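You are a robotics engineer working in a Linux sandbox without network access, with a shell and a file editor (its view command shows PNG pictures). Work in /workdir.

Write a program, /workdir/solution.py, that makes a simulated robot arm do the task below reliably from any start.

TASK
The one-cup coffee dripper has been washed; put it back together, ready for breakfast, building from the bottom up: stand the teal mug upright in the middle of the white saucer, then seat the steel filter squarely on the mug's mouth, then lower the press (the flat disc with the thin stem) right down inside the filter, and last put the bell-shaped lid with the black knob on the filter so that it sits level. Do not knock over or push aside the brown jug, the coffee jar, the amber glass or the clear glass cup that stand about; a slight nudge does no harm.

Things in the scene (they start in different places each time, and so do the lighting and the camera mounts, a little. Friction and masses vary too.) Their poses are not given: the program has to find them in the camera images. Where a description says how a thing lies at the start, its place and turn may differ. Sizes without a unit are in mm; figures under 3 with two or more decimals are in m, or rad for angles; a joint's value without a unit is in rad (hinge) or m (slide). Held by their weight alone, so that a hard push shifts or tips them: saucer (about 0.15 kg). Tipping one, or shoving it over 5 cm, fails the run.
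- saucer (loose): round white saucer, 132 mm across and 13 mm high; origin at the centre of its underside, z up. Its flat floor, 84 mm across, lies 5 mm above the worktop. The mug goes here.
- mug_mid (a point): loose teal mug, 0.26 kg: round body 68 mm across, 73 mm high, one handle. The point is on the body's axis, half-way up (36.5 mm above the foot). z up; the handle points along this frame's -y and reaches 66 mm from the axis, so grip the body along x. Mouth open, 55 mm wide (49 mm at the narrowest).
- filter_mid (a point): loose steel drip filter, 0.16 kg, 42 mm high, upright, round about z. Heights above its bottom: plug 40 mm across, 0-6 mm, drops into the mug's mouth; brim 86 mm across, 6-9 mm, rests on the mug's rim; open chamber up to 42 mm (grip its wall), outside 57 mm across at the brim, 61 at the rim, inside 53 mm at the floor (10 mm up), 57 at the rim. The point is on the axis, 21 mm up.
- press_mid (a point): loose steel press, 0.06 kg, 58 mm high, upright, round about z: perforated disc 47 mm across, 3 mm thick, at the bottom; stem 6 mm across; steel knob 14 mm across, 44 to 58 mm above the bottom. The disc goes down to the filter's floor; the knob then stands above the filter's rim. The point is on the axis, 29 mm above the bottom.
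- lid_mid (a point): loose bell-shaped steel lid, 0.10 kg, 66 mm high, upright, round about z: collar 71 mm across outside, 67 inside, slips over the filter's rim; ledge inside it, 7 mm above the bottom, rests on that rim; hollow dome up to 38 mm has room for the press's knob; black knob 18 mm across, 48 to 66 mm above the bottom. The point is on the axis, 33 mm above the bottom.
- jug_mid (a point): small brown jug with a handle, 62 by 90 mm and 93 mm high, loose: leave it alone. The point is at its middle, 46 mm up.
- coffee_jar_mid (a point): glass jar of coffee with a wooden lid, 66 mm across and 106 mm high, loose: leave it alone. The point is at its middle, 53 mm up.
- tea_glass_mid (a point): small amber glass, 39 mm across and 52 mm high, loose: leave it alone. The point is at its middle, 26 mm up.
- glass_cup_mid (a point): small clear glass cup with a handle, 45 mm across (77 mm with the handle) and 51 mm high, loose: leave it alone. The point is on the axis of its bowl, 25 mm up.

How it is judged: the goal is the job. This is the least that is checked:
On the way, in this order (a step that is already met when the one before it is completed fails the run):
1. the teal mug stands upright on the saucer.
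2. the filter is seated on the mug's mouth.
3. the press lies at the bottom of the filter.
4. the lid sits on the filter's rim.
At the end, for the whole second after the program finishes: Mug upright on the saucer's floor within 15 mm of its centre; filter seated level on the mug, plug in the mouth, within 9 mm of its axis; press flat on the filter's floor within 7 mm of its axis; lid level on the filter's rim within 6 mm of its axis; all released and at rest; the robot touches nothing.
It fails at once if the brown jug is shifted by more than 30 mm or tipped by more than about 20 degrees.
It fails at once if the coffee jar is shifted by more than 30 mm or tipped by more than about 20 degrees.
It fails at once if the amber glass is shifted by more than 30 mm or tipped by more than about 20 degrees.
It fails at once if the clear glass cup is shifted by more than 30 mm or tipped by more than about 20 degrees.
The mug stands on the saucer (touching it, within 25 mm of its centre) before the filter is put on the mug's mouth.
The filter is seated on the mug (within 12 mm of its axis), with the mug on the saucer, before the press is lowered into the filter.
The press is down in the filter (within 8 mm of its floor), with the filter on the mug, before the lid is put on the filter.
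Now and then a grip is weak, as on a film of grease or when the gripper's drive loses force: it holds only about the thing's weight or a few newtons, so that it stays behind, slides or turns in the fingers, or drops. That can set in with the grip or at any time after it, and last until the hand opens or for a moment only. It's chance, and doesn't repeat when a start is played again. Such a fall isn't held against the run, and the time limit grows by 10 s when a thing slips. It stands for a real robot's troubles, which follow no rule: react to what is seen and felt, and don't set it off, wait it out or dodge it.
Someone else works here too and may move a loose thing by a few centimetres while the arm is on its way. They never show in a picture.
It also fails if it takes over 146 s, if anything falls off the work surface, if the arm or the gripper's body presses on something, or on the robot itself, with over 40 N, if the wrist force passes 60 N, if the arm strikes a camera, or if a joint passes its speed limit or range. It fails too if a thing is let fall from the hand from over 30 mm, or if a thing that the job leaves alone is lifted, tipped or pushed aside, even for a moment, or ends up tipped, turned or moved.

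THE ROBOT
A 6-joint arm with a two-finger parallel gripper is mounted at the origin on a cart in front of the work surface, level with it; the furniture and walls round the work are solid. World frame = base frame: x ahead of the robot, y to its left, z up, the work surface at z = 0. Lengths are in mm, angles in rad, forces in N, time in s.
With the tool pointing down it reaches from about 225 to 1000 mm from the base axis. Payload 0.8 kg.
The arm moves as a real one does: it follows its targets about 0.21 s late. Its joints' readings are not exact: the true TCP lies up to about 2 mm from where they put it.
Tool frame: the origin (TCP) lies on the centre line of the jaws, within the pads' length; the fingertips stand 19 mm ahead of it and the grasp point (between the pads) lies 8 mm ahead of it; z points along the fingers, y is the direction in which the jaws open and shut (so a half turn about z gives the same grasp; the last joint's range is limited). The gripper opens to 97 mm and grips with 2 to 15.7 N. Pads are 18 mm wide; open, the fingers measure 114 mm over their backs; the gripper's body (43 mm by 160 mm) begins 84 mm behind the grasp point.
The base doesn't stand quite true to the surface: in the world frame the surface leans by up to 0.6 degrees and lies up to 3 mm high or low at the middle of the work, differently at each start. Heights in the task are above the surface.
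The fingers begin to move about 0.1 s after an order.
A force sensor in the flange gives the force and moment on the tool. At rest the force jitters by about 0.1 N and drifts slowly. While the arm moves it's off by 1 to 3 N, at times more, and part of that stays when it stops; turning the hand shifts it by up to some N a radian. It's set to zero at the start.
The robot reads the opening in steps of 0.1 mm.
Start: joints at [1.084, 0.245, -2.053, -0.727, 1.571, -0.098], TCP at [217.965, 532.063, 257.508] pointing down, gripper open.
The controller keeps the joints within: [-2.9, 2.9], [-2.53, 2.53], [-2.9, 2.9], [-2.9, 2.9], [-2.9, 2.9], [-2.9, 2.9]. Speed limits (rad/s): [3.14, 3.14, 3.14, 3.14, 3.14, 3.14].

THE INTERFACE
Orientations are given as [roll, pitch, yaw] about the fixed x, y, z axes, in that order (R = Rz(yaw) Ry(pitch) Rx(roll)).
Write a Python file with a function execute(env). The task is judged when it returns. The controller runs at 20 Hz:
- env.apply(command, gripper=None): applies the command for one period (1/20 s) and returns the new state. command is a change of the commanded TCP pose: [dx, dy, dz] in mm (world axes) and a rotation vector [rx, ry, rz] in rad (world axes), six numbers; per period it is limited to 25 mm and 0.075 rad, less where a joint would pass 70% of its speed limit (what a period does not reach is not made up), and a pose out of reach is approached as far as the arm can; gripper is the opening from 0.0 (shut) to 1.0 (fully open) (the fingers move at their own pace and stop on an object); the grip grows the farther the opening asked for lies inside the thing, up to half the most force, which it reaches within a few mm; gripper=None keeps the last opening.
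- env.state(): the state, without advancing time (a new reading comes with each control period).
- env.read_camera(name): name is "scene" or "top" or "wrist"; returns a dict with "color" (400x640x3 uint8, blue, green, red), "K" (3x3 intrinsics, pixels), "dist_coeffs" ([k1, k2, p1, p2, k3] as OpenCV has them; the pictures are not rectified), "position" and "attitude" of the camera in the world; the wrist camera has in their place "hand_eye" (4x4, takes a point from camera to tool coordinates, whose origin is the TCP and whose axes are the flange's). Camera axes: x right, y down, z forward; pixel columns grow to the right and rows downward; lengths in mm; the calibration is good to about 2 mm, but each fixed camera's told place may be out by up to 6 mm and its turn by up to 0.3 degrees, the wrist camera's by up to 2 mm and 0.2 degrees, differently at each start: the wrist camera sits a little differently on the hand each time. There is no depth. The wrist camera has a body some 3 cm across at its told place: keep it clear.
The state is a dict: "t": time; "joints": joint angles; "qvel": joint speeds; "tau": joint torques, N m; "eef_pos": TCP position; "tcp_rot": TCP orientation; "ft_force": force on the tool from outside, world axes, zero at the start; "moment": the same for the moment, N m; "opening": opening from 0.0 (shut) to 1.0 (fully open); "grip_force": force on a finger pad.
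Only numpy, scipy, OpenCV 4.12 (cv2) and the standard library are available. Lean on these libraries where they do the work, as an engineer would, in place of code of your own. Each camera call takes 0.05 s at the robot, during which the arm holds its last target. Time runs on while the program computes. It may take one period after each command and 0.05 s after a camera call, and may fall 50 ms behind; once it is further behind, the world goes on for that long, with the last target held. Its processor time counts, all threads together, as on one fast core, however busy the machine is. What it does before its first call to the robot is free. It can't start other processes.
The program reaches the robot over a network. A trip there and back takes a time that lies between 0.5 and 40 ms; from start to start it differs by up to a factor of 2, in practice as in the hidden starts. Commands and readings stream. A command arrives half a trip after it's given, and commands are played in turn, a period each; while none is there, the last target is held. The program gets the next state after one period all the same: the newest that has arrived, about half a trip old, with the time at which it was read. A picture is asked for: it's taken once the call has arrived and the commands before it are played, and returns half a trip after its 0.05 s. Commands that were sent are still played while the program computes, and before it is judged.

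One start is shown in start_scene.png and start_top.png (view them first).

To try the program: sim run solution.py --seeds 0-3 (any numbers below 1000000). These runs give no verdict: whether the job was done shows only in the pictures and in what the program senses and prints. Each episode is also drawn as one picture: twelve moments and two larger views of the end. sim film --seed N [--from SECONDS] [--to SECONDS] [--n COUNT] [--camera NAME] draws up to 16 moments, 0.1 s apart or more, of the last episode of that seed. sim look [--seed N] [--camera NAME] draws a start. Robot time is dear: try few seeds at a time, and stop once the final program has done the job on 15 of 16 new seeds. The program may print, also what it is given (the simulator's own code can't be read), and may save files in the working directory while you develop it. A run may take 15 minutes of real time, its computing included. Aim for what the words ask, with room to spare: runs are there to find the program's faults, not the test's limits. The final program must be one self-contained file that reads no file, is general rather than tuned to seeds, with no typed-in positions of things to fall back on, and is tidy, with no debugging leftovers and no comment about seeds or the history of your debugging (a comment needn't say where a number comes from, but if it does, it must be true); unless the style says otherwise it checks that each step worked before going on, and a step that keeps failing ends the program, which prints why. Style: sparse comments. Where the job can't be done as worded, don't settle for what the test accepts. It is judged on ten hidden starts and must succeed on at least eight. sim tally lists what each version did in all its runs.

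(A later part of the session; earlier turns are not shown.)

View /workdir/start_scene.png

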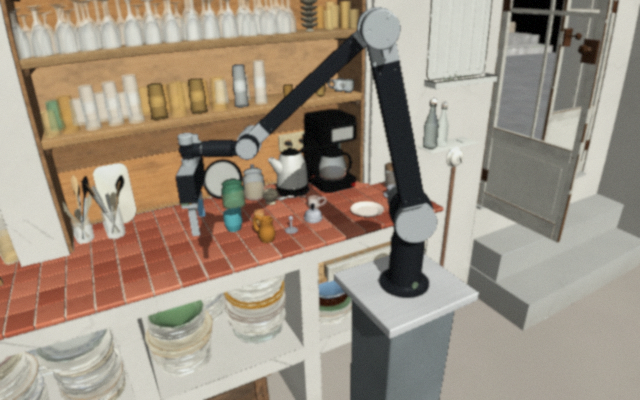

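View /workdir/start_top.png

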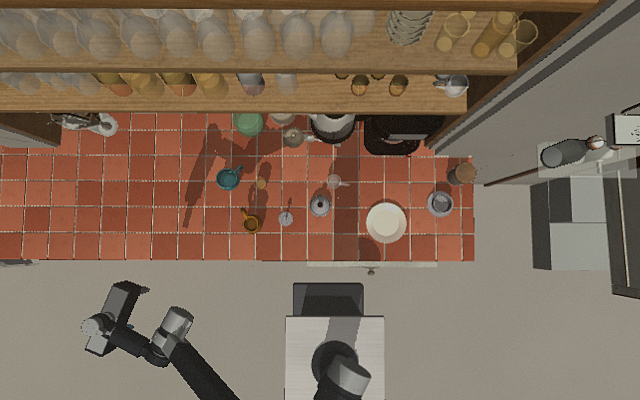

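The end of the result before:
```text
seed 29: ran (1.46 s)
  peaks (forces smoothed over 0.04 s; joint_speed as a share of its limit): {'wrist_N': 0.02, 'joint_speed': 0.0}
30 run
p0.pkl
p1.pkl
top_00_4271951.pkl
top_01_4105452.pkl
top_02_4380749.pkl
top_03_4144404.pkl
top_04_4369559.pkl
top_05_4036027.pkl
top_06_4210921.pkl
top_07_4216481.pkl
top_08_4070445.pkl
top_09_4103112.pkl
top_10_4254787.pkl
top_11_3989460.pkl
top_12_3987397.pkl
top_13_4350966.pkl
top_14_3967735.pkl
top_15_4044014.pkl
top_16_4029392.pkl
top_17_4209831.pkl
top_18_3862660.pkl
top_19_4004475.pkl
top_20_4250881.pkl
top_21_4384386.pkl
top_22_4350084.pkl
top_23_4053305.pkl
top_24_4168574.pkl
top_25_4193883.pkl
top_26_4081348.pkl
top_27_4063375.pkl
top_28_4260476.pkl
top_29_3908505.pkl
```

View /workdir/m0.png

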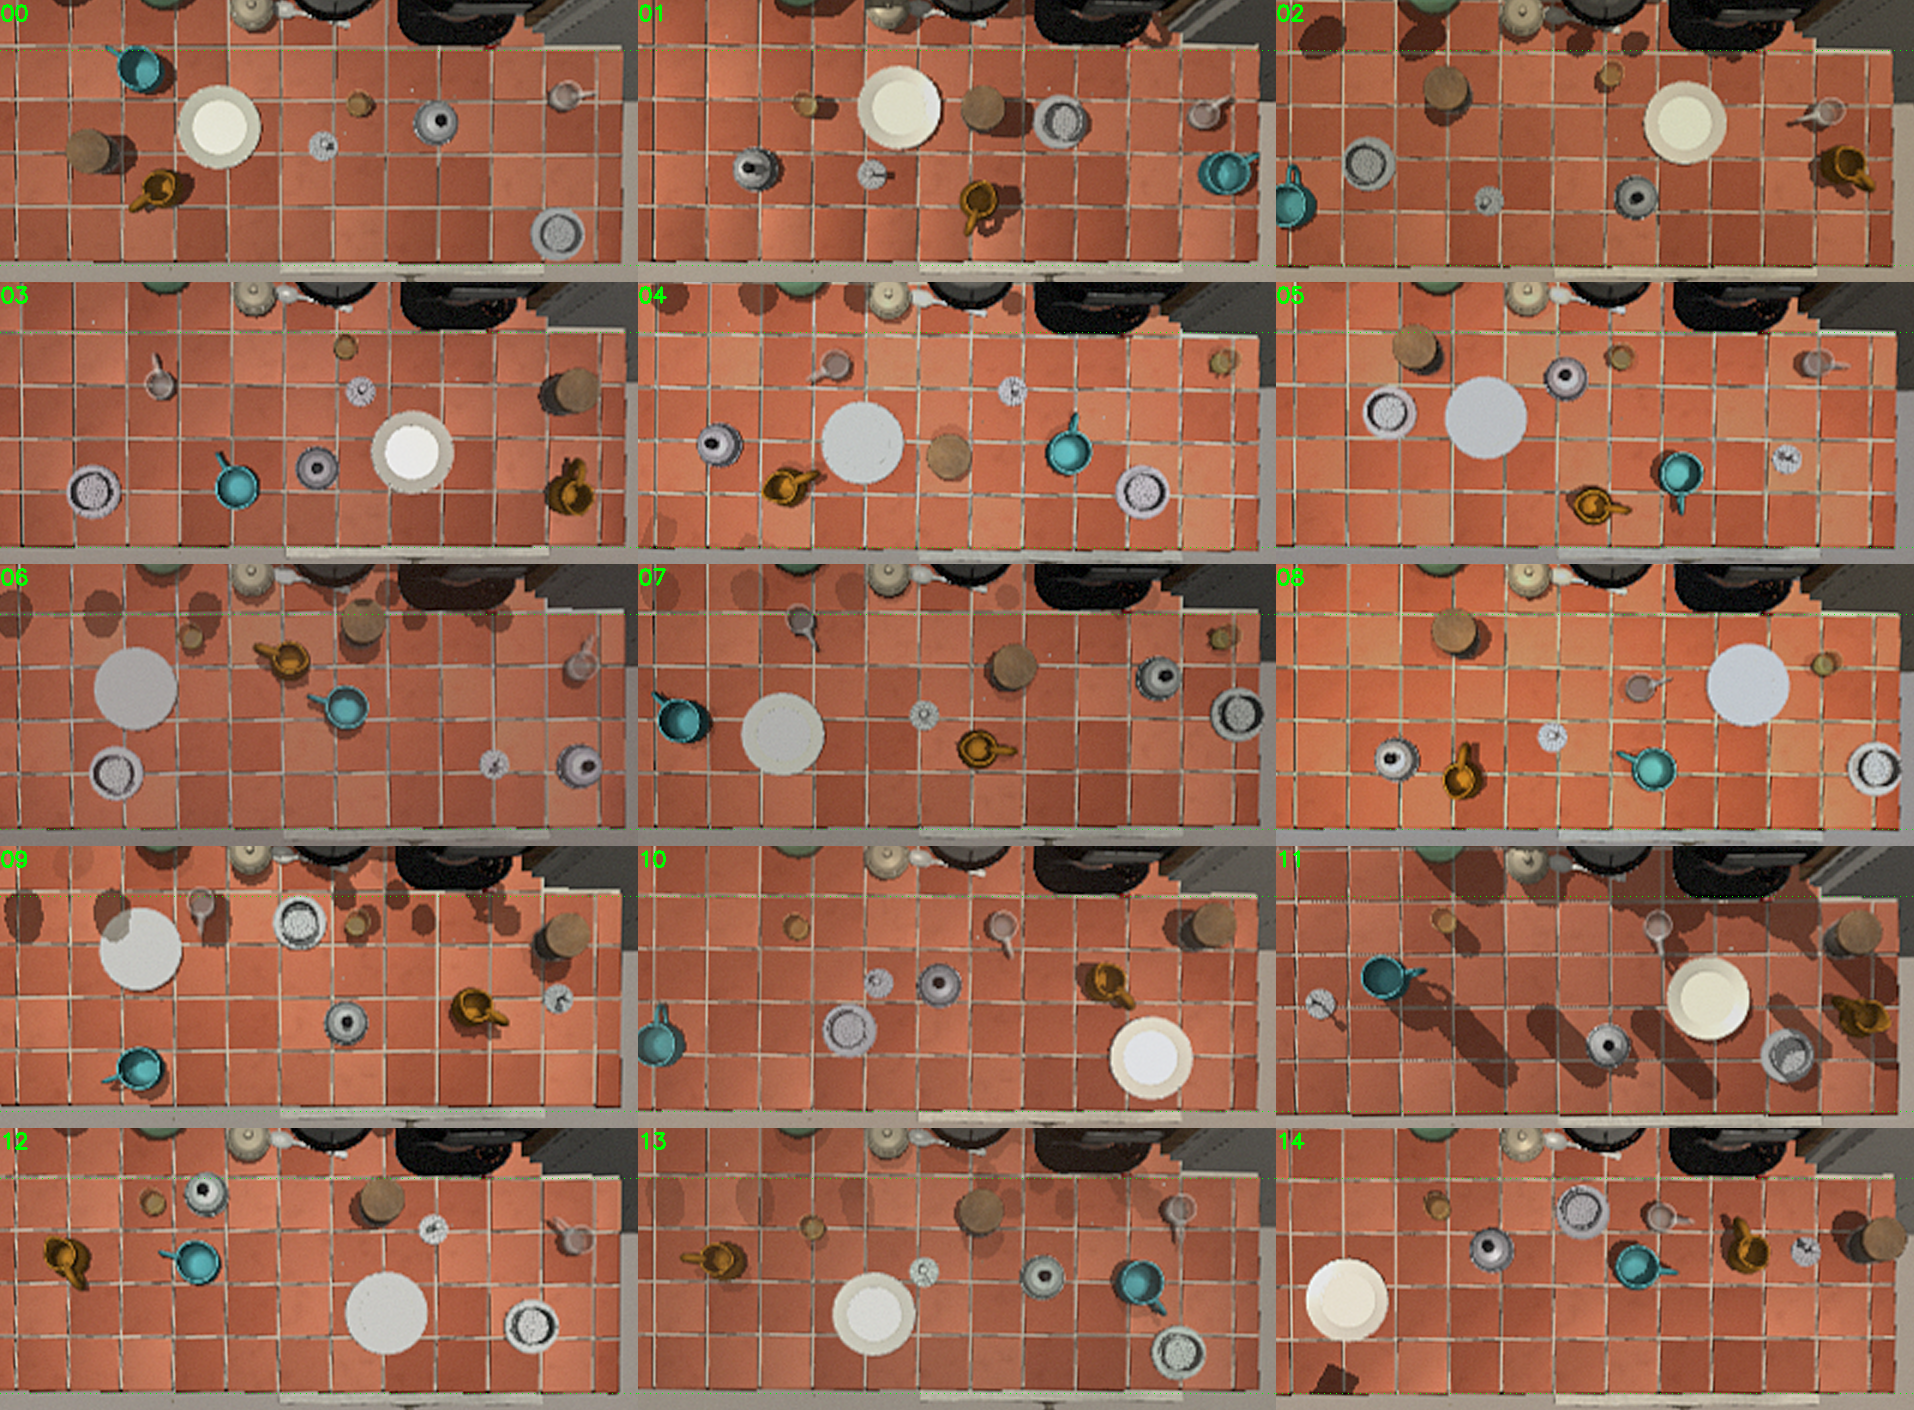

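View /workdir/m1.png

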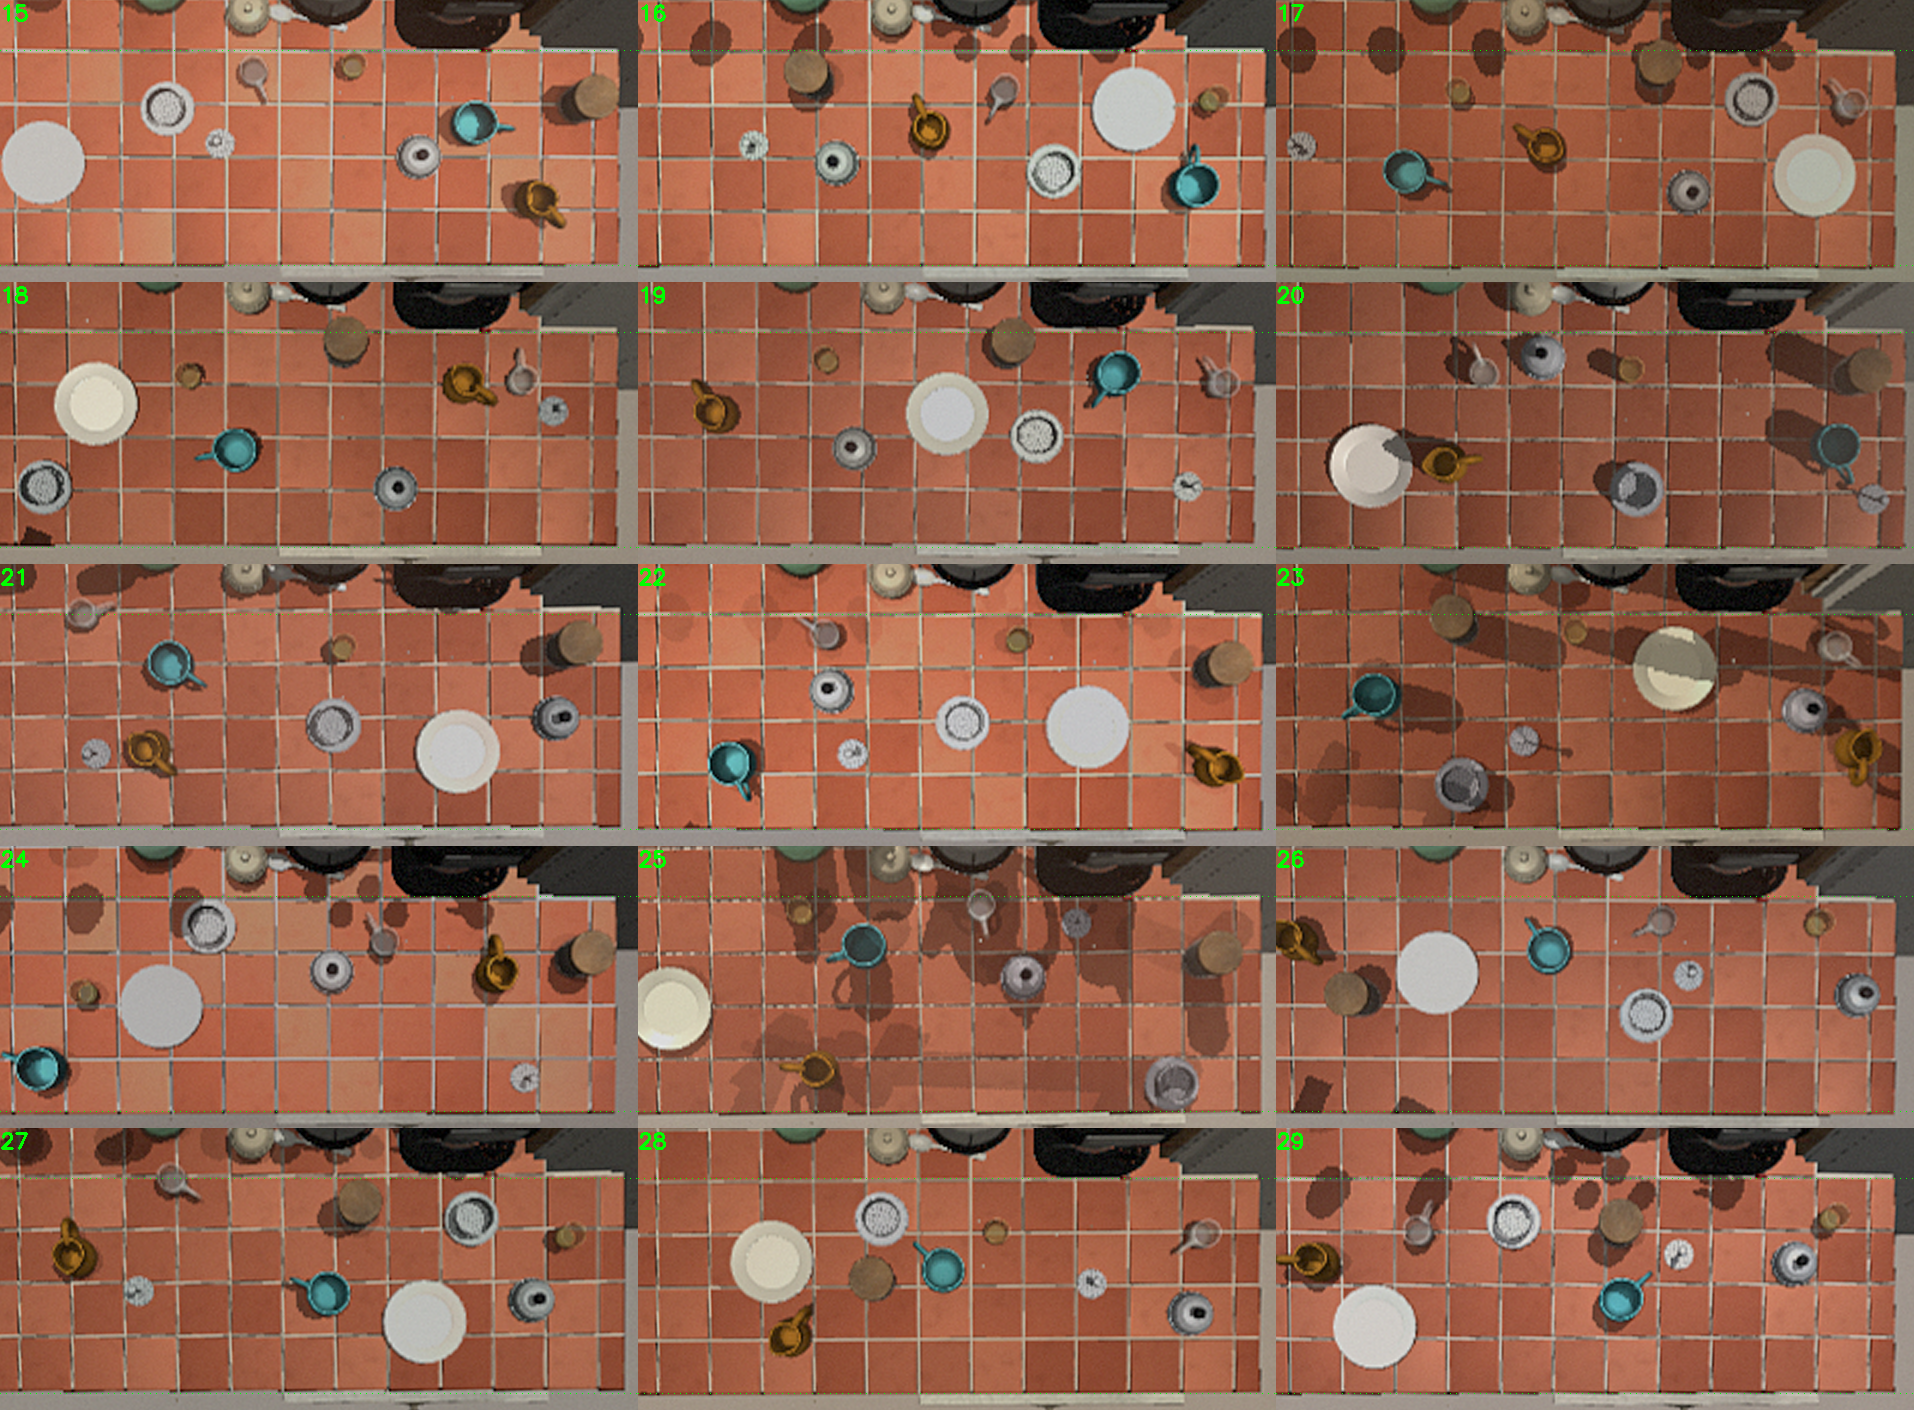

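```bash
cd /workdir; cat > part_vision.py <<'E'
"""Reassemble a one-cup coffee dripper: mug on saucer, then filter, press and lid.

The top camera tells the things apart and places them roughly; the wrist camera fits their
known outlines, on the counter and in the hand; the force sensor ends each descent.
Lengths are in mm. The position of a thing is the centre of its underside.
"""
from dataclasses import dataclass

import cv2
import numpy as np
from scipy import ndimage, sparse
from scipy.sparse.csgraph import dijkstra
from scipy.spatial.transform import Rotation

cv2.setNumThreads(1)


@dataclass(frozen=True)
class Kind:
    radius: float
    height: float
    tint: tuple         # (R - G, G - B) over R + G + B
    disc: tuple         # radius and height of the disc that the top camera sees
    solids: tuple = ()  # convex bodies of revolution, bottom up, as (radius, height) rings
    rims: tuple = ()    # further rings that show as edges


KINDS = {
    "saucer": Kind(66, 13, (0, 0.01), (66, 12), (((66, 12.5),),)),
    "mug": Kind(34, 73, (-0.27, -0.03), (34, 50),
                (((27, 0), (32, 10), (34, 22), (34, 36), (33, 52), (31, 73)),), ((31, 73), (27.5, 73))),
    "jug": Kind(47, 93, (0.2, 0.28), (31, 60)),
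    "jar": Kind(35, 106, (0.11, 0.11), (35, 100)),
    "filter": Kind(43, 42, (0, 0), (43, 10),
                   (((43, 6), (43, 9)), ((28.5, 9), (30.5, 42))), ((28.5, 42),)),
    "lid": Kind(36, 66, (0, 0), (36, 12),
                (((35.5, 0), (35.5, 9)), ((33, 9), (29, 24), (20, 34)), ((6, 48), (9, 53), (9, 61), (6, 66)))),
    "press": Kind(24, 58, (0, 0), (24, 5),
                  (((23.5, 0), (23.5, 3)), ((5, 44), (7, 47), (7, 55), (4.5, 58)))),
    "amber glass": Kind(21, 52, (0.14, 0.17), (19, 25)),
    "glass cup": Kind(45, 51, (0.09, 0.04), (22, 25)),
}

COUNTER_X, COUNTER_Y = (325, 672), (-455, 640)


def unit(angle):
    return np.stack([np.cos(angle), np.sin(angle)], -1)


def turn(xy, angle):
    xy = np.asarray(xy, float)
    return xy[..., :1] * unit(angle) + xy[..., 1:2] * unit(angle + np.pi / 2)


def rotation(rpy):
    return Rotation.from_euler("xyz", rpy).as_matrix()


def sample(image, uv):
    return cv2.remap(image, uv.astype(np.float32), None, cv2.INTER_LINEAR, borderMode=cv2.BORDER_REPLICATE)


def tint_of(image):
    b, g, r = np.moveaxis(image, -1, 0)
    return np.stack([r - g, g - b], -1) / (r + g + b + 10)[..., None]


class View:
    """A picture and the pose of its camera in the world."""

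    def __init__(self, shot, axes, eye):
        self.image = shot["color"].astype(np.float32)
        self.K, self.dist = np.asarray(shot["K"]), np.asarray(shot["dist_coeffs"])
        self.axes, self.eye = axes, np.asarray(eye, float)
        self.clear = np.ones(self.image.shape[:2], np.uint8)

    def project(self, points):
        local = (points - self.eye) @ self.axes
        x, y = local[..., 0] / local[..., 2], local[..., 1] / local[..., 2]
        k1, k2, p1, p2, k3 = self.dist
        rr = x * x + y * y
        gain = 1 + rr * (k1 + rr * (k2 + rr * k3))
        u = x * gain + 2 * p1 * x * y + p2 * (rr + 2 * x * x)
        v = y * gain + 2 * p2 * x * y + p1 * (rr + 2 * y * y)
        return np.stack([u * self.K[0, 0] + self.K[0, 2], v * self.K[1, 1] + self.K[1, 2]], -1)

    def hide(self, corners):
        """Mark the convex hull of some world points as blocking the view."""
        cv2.fillConvexPoly(self.clear, cv2.convexHull(np.round(self.project(corners)).astype(np.int32)), 0)

    def shows(self, uv):
        return cv2.remap(self.clear, uv.astype(np.float32), None, cv2.INTER_NEAREST) > 0


class Plan:
    """The top picture laid flat on the counter, for finding things by tint and size."""

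    STEP = 2.5

    def __init__(self, view):
        self.eye = view.eye
        xs = np.arange(COUNTER_X[0] - 60, COUNTER_X[1] + 80, self.STEP)
        ys = np.arange(COUNTER_Y[0] - 80, COUNTER_Y[1] + 60, self.STEP)
        self.xy = np.stack(np.meshgrid(xs, ys, indexing="ij"), -1)
        flat = sample(view.image, view.project(np.dstack([self.xy, np.zeros(self.xy.shape[:2])])))
        self.grey = flat.mean(-1)
        self.tint = cv2.medianBlur(np.dstack([tint_of(flat), self.grey]), 3)[..., :2]
        x, y = np.moveaxis(self.xy, -1, 0)
        self.counter = (x > COUNTER_X[0] + 8) & (x < COUNTER_X[1] + 5) & (y > COUNTER_Y[0] + 8)

    def mean(self, image, inner, outer):
        n = int(outer / self.STEP) + 1
        r = np.hypot(*np.mgrid[-n:n + 1, -n:n + 1]) * self.STEP
        ring = ((r >= inner) & (r <= outer)).astype(np.float32)
        return cv2.filter2D(image.astype(np.float32), -1, ring / ring.sum())

    def match(self, name):
        """Return a score map and the place of the thing that each of its cells stands for."""
        kind = KINDS[name]
        radius, height = kind.disc
        scale = self.eye[2] / (self.eye[2] - height)
        r = radius * scale
        spread = (0.13, 0.09) if name == "mug" else (0.09, 0.09) if name == "jug" else (0.06, 0.06)
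        like = np.exp(-0.5 * (((self.tint - kind.tint) / spread) ** 2).sum(-1))
        around = self.mean(like * self.counter, r + 2, r + 11) / (self.mean(self.counter, r + 2, r + 11) + 0.01)
        score = (self.mean(like, 0, r - 2) + self.mean(like, r - 9, r - 2)) / 2 - around
        if name in ("lid", "filter"):
            knob = ndimage.minimum_filter(self.mean(self.grey, 0, 6), 13) / (self.mean(self.grey, 14, 26) + 1)
            score -= np.clip(knob - 0.5 if name == "lid" else 0.4 - knob, 0, 0.3)
        places = self.eye[:2] + (self.xy - self.eye[:2]) / scale
        x, y = np.moveaxis(places, -1, 0)
        inside = (x > COUNTER_X[0] + 15) & (x < COUNTER_X[1] - 5) & (y > COUNTER_Y[0] + 15) & (y < COUNTER_Y[1])
        return np.where(inside, score, -1), places

    def find(self, name, others, near=None):
        """Return the best place for a thing, away from the others, and its score."""
        score, places = self.match(name)
        for other, place in others.items():
            apart = 0.8 * (KINDS[other].disc[0] + KINDS[name].disc[0])
            score[np.linalg.norm(places - place[:2], axis=-1) < apart] = -1
        if near is not None:
            score[np.linalg.norm(places - near[:2], axis=-1) > 65] = -1
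        best = np.unravel_index(score.argmax(), score.shape)
        return places[best], score[best]


def outline(kind, eye):
    """Points on the edges of a thing as seen from an eye in its own frame, and their tangents."""
    normals = unit(np.linspace(0, 2 * np.pi, 72, endpoint=False))
    points, tangents, hulls = [], [], []
    for i, rings in list(enumerate(kind.solids))[::-1] + [(-1, (rim,)) for rim in kind.rims]:
        r, h = np.array(rings, float).T
        scale = eye[2] / (eye[2] - h)
        centres = np.outer(1 - scale, eye[:2])
        support = normals @ centres.T + r * scale
        j = support.argmax(1)
        cast = centres[j] + (r * scale)[j, None] * normals
        keep = np.arange(len(normals)) % (1 if r.max() > 15 else 3) == 0
        if i >= 0:
            for hull in hulls:
                keep &= (cast @ normals.T - hull).max(1) > 1
            hulls.append(support.max(1))
        points.append(np.c_[r[j, None] * normals, h[j]][keep])
        tangents.append(np.c_[-normals[:, 1], normals[:, 0], 0 * h[j]][keep])
    return np.vstack(points), np.vstack(tangents)


@dataclass
class Fit:
    position: np.ndarray
    axis: np.ndarray
    support: float  # share of the visible outline that lies on edges in the picture

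    @property
    def tilt(self):
        return np.arccos(min(self.axis[2], 1))


# Colour counts for more than brightness, which the arm's shadow upsets.
OPPONENT = np.array([[0.33, 0.33, 0.33], [0, -1.2, 1.2], [-0.6, 0.6, 0]], np.float32)


def project_outline(view, kind, position, attitude):
    points, tangents = outline(kind, attitude.T @ (view.eye - position))
    points = points @ attitude.T + position
    uv = view.project(points)
    along = view.project(points + 0.1 * tangents @ attitude.T) - uv
    return points, uv, along[:, ::-1] * (1, -1) / np.linalg.norm(along, axis=1, keepdims=True)


def candidates(view, kind, guess, reach, rise):
    """Places near the guess where the picture's edges run the way the outline does."""
    smooth = cv2.GaussianBlur(view.image, None, 1.2)
    channels = cv2.transform(smooth, OPPONENT)
    gx, gy = (cv2.Sobel(channels, -1, *d, scale=0.125) for d in ((1, 0), (0, 1)))
    add = np.ones((1, 3), np.float32)
    xx, yy, xy = (cv2.transform(m, add) for m in (gx * gx, gy * gy, gx * gy))
    floor = (0.03 * channels[..., 0] + 1) ** 2
    field = np.dstack([xx - yy, 2 * xy]) * (view.clear / (xx + yy + floor))[..., None]
    field = cv2.copyMakeBorder(field[1:-1, 1:-1], 1, 1, 1, 1, cv2.BORDER_CONSTANT)
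    steps = np.arange(-reach, reach + 1, 2.0)
    grid = np.stack(np.meshgrid(steps, steps, [0.0], indexing="ij"), -1).reshape(-1, 3)
    found = []
    for dz in np.arange(-(rise // 6), rise // 6 + 1) * 6:
        centre = guess + (0, 0, dz)
        points, _, normals = project_outline(view, kind, centre, np.eye(3))
        points, (nx, ny) = points[::2], normals[::2].T
        edges = sample(field, view.project(points + grid[:, None]))
        score = (edges[..., 0] @ (nx * nx - ny * ny) + edges[..., 1] @ (2 * nx * ny)).reshape(len(steps), -1)
        peaks = np.flatnonzero(score == ndimage.maximum_filter(score, 3))
        found += [(score.flat[i], centre + grid[i]) for i in peaks]
    return [place for _, place in sorted(found, key=lambda f: -f[0])[:4]]


def nearest_edges(view, uv, normals, width):
    """Offset along each normal to a strong edge close by, and whether there is one."""
    offsets = np.arange(-7, 7.1, 0.5)
    profile = sample(view.image, uv[:, None] + offsets[:, None] * normals[:, None]) @ OPPONENT.T
    slope = np.linalg.norm(ndimage.gaussian_filter1d(profile, 1.2, axis=1, order=1), axis=-1) * 2
    slope /= profile[..., 0].mean(1, keepdims=True) + 30
    before, here, after = slope[:, :-2], slope[:, 1:-1], slope[:, 2:]
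    peaks = (here >= before) & (here > after) & (here > 0.025)
    merit = peaks * np.sqrt(here) * np.exp(-0.5 * (offsets[1:-1] / width) ** 2)
    at = np.arange(len(uv)), merit.argmax(1)
    shift = 0.25 * (before[at] - after[at]) / np.minimum(before[at] - 2 * here[at] + after[at], -1e-6)
    return offsets[1:-1][at[1]] + np.clip(shift, -0.25, 0.25), peaks[at] * np.minimum(here[at] / 0.1, 1)


def refine(view, kind, position, lean):
    """Robust Gauss-Newton fit of the outline to the edges; `lean` is the tilt to be expected."""
    position, tilt = position.copy(), np.zeros(3)
    prior = np.diag([1e-3, 1e-3, 1e-3, 1 / lean ** 2, 1 / lean ** 2])
    for width in (3.5, 3, 2.5, 2, 1.5, 1.2, 1.2, 1.2):
        attitude = Rotation.from_rotvec(tilt).as_matrix()
        points, uv, normals = project_outline(view, kind, position, attitude)
        seen = view.shows(uv[:, None])[:, 0]
        error, strength = nearest_edges(view, uv, normals, width)
        weight = seen * strength / (1 + (error / (0.4 * width)) ** 2) ** 2
        slopes = ((view.project(points[:, None] + 0.1 * np.eye(3)) - uv[:, None]) @ normals[..., None])[..., 0] * 10
        J = np.c_[slopes, np.cross(points - position, slopes)[:, :2]]
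        step = np.linalg.solve(J.T @ (weight[:, None] * J) + prior,
                               J.T @ (weight * error) - prior @ np.r_[0, 0, 0, tilt[:2]])
        position += np.clip(step[:3], -6, 6)
        tilt[:2] += np.clip(step[3:], -0.1, 0.1)
    support = (seen * np.sqrt(strength) * (abs(error) < 0.9)).sum() / max(seen.sum(), 0.4 * len(seen))
    return Fit(position, attitude[:, 2], support)


def fit_outline(view, name, guess, reach, rise=0, lean=0.004):
    kind = KINDS[name]
    fits = [refine(view, kind, start, lean) for start in candidates(view, kind, guess, reach, rise)]
    return max(fits, key=lambda fit: fit.support)


def handle_direction(view, mug):
    """Bearing of the mug's handle, or None if it does not show."""
    bearings = np.linspace(-np.pi, np.pi, 120, endpoint=False)
    r, h = np.array([(45, 62), (52, 61), (57, 57), (61, 50), (62, 43), (59, 35)]).T
    points = np.dstack([unit(bearings)[:, None] * r[:, None], np.tile(h, (len(bearings), 1))])
    uv = view.project(mug + points)
    rest = View({"color": view.image, "K": view.K, "dist_coeffs": view.dist}, view.axes, view.eye)
    rest.hide(mug + 1.04 * outline(KINDS["mug"], view.eye - mug)[0])
    teal = (tint_of(sample(view.image, uv))[..., 0] < -0.1) & view.shows(uv) & rest.shows(uv)
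    score = ndimage.gaussian_filter1d(teal.mean(1), 2, mode="wrap")
    return bearings[score.argmax()] if score.max() > 0.1 else None


def box(x, y, z):
    return np.array(np.meshgrid(x, y, z)).reshape(3, -1).T


def wrist_view(shot, state):
    axes, tcp, hand_eye = rotation(state["tcp_rot"]), state["eef_pos"], np.asarray(shot["hand_eye"])
    view = View(shot, axes @ hand_eye[:3, :3], tcp + axes @ hand_eye[:3, 3])
    half = state["opening"] * 97 / 2
    for side in (-1, 1):
        view.hide(tcp + box((-12, 12), (side * (half - 2), side * (half + 11)), (-70, 21)) @ axes.T)
    view.hide(tcp + box((-22, 18), (-90, 90), (-76, -62)) @ axes.T)
    return view
E
cat > t1.py <<'E'
from part_vision import *
import pickle,glob,time
ims=[];S={}
for f in sorted(glob.glob('d/top_*')):
    c=pickle.load(open(f,'rb'))['top'];t=time.process_time()
    v=View(c,rotation(c['attitude']),c['position']);P=Plan(v);w={};im=cv2.resize(c['color'],None,fx=2,fy=2,interpolation=cv2.INTER_CUBIC)
    for n in KINDS:
        p,s=P.find(n,w);s2=P.find(n,{**w,n:p})[1];w[n]=p;S.setdefault(n,[]).append((s,s-s2))
        u=(v.project(np.r_[p,KINDS[n].disc[1]])*2).astype(int);cv2.putText(im,n[:3],(u[0]-14,u[1]-22),0,.55,(0,255,0),2);cv2.circle(im,u,2,(0,255,0),-1)
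    ims.append(im[250:540,270:1030][:,:])
print(time.process_time()-t)
for n in S: a=np.array(S[n]);print(n,a.min(0).round(2),a.argmin(0),np.median(a,0).round(2))
for k in (0,1): cv2.imwrite(f'm{k}.png',np.vstack([np.hstack(ims[i:i+3]) for i in range(15*k,15*k+15,3)]))
E
python3 t1.py
cat > t2.py <<'E'
from part_vision import *
import pickle,time
np.set_printoptions(precision=2,suppress=True)
out,log=pickle.load(open('d/p1.pkl','rb'))
G=dict(mug=(620,305),saucer=(541,190),press=(511,25),lid=(546,-155),filter=(372,-349))
def draw(v,n,f,s=3,w=80):
    a=np.cross([0,0,1],f.axis);_,uv,_=project_outline(v,KINDS[n],f.position,Rotation.from_rotvec(a).as_matrix())
    c=uv.mean(0).round();im=cv2.resize(cv2.getRectSubPix(v.image,(2*w+1,2*w+1),tuple(c)),None,fx=s,fy=s,interpolation=cv2.INTER_CUBIC).clip(0,255).astype('u1')
    for p,ok in zip(uv,v.shows(uv[:,None])[:,0]): cv2.circle(im,((p-c+w+.5)*s).astype(int),1,(0,255,0) if ok else (0,0,255),-1)
    return im
if __name__=='__main__':
  ims=[]
  for n,L in dict(mug=[0,1,3,4],saucer=[0,1,3,4,6],press=[3,4,5,6],lid=[5,7,8],filter=[9,10]).items():
    for i in L:
        v=wrist_view(out[i][2],out[i][1]);t=time.process_time();f=fit_outline(v,n,np.r_[G[n],0.],40,6)
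        print(n,i,f.position,round(f.support,2),round(f.tilt,3),round(time.process_time()-t,3),handle_direction(v,f.position) if n=='mug' else '')
        if n!='saucer' and (n,i)!=('lid',5):ims.append(draw(v,n,f))
  cv2.imwrite('m.png',np.vstack([np.hstack(ims[i:i+4]) for i in (0,4,8)]))
E
python3 t2.py
```

View /workdir/m.png

View /workdir/m1.png

```text
1.4607895589999984
saucer [0.7  0.19] [23 23] [0.89 0.31]
mug [0.16 0.06] [20 20] [0.65 0.55]
jug [0.2  0.15] [15 15] [0.57 0.51]
jar [0.34 0.13] [20 20] [0.56 0.33]
filter [0.85 0.29] [17  5] [0.93 0.4 ]
lid [0.72 0.36] [17 24] [0.89 0.55]
press [0.8  0.31] [17 16] [0.92 0.44]
amber glass [0.18 0.  ] [24 24] [0.36 0.13]
glass cup [0.37 0.  ] [15 17] [0.45 0.17]
mug 0 [630.59 303.     2.27] 0.81 0.0 0.302 0.9424777960769379
mug 1 [630.04 305.48   4.2 ] 0.55 0.001 0.229 0.9948376736367672
mug 3 [629.72 303.78   5.36] 0.59 0.001 0.23 0.9948376736367672
mug 4 [625.   302.21   6.37] 0.68 0.0 0.274 0.9948376736367672
saucer 0 [542.59 184.39   3.73] 0.42 0.0 0.126 
saucer 1 [543.2  186.42   1.98] 0.99 0.0 0.126 
saucer 3 [543.85 187.46   1.88] 0.94 0.0 0.127 
saucer 4 [544.45 187.01   2.2 ] 0.98 0.0 0.127 
saucer 6 [545.28 187.52   2.42] 1.0 0.001 0.125 
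press 3 [513.38  19.59  -0.07] 0.88 0.001 0.143 
press 4 [514.43  19.06   0.09] 0.88 0.001 0.172 
press 5 [514.71  21.61   0.78] 0.96 0.001 0.167 
press 6 [515.6   20.56  -0.07] 0.91 0.001 0.161 
lid 5 [ 549.49 -150.83   12.05] 0.64 0.0 0.184 
lid 7 [ 550.68 -156.98    2.4 ] 0.79 0.001 0.263 
lid 8 [ 550.81 -157.13    3.19] 0.73 0.001 0.253 
filter 9 [ 374.8  -351.15    0.27] 0.85 0.002 0.216 
filter 10 [ 374.5  -351.56   -0.17] 0.81 0.001 0.218
```

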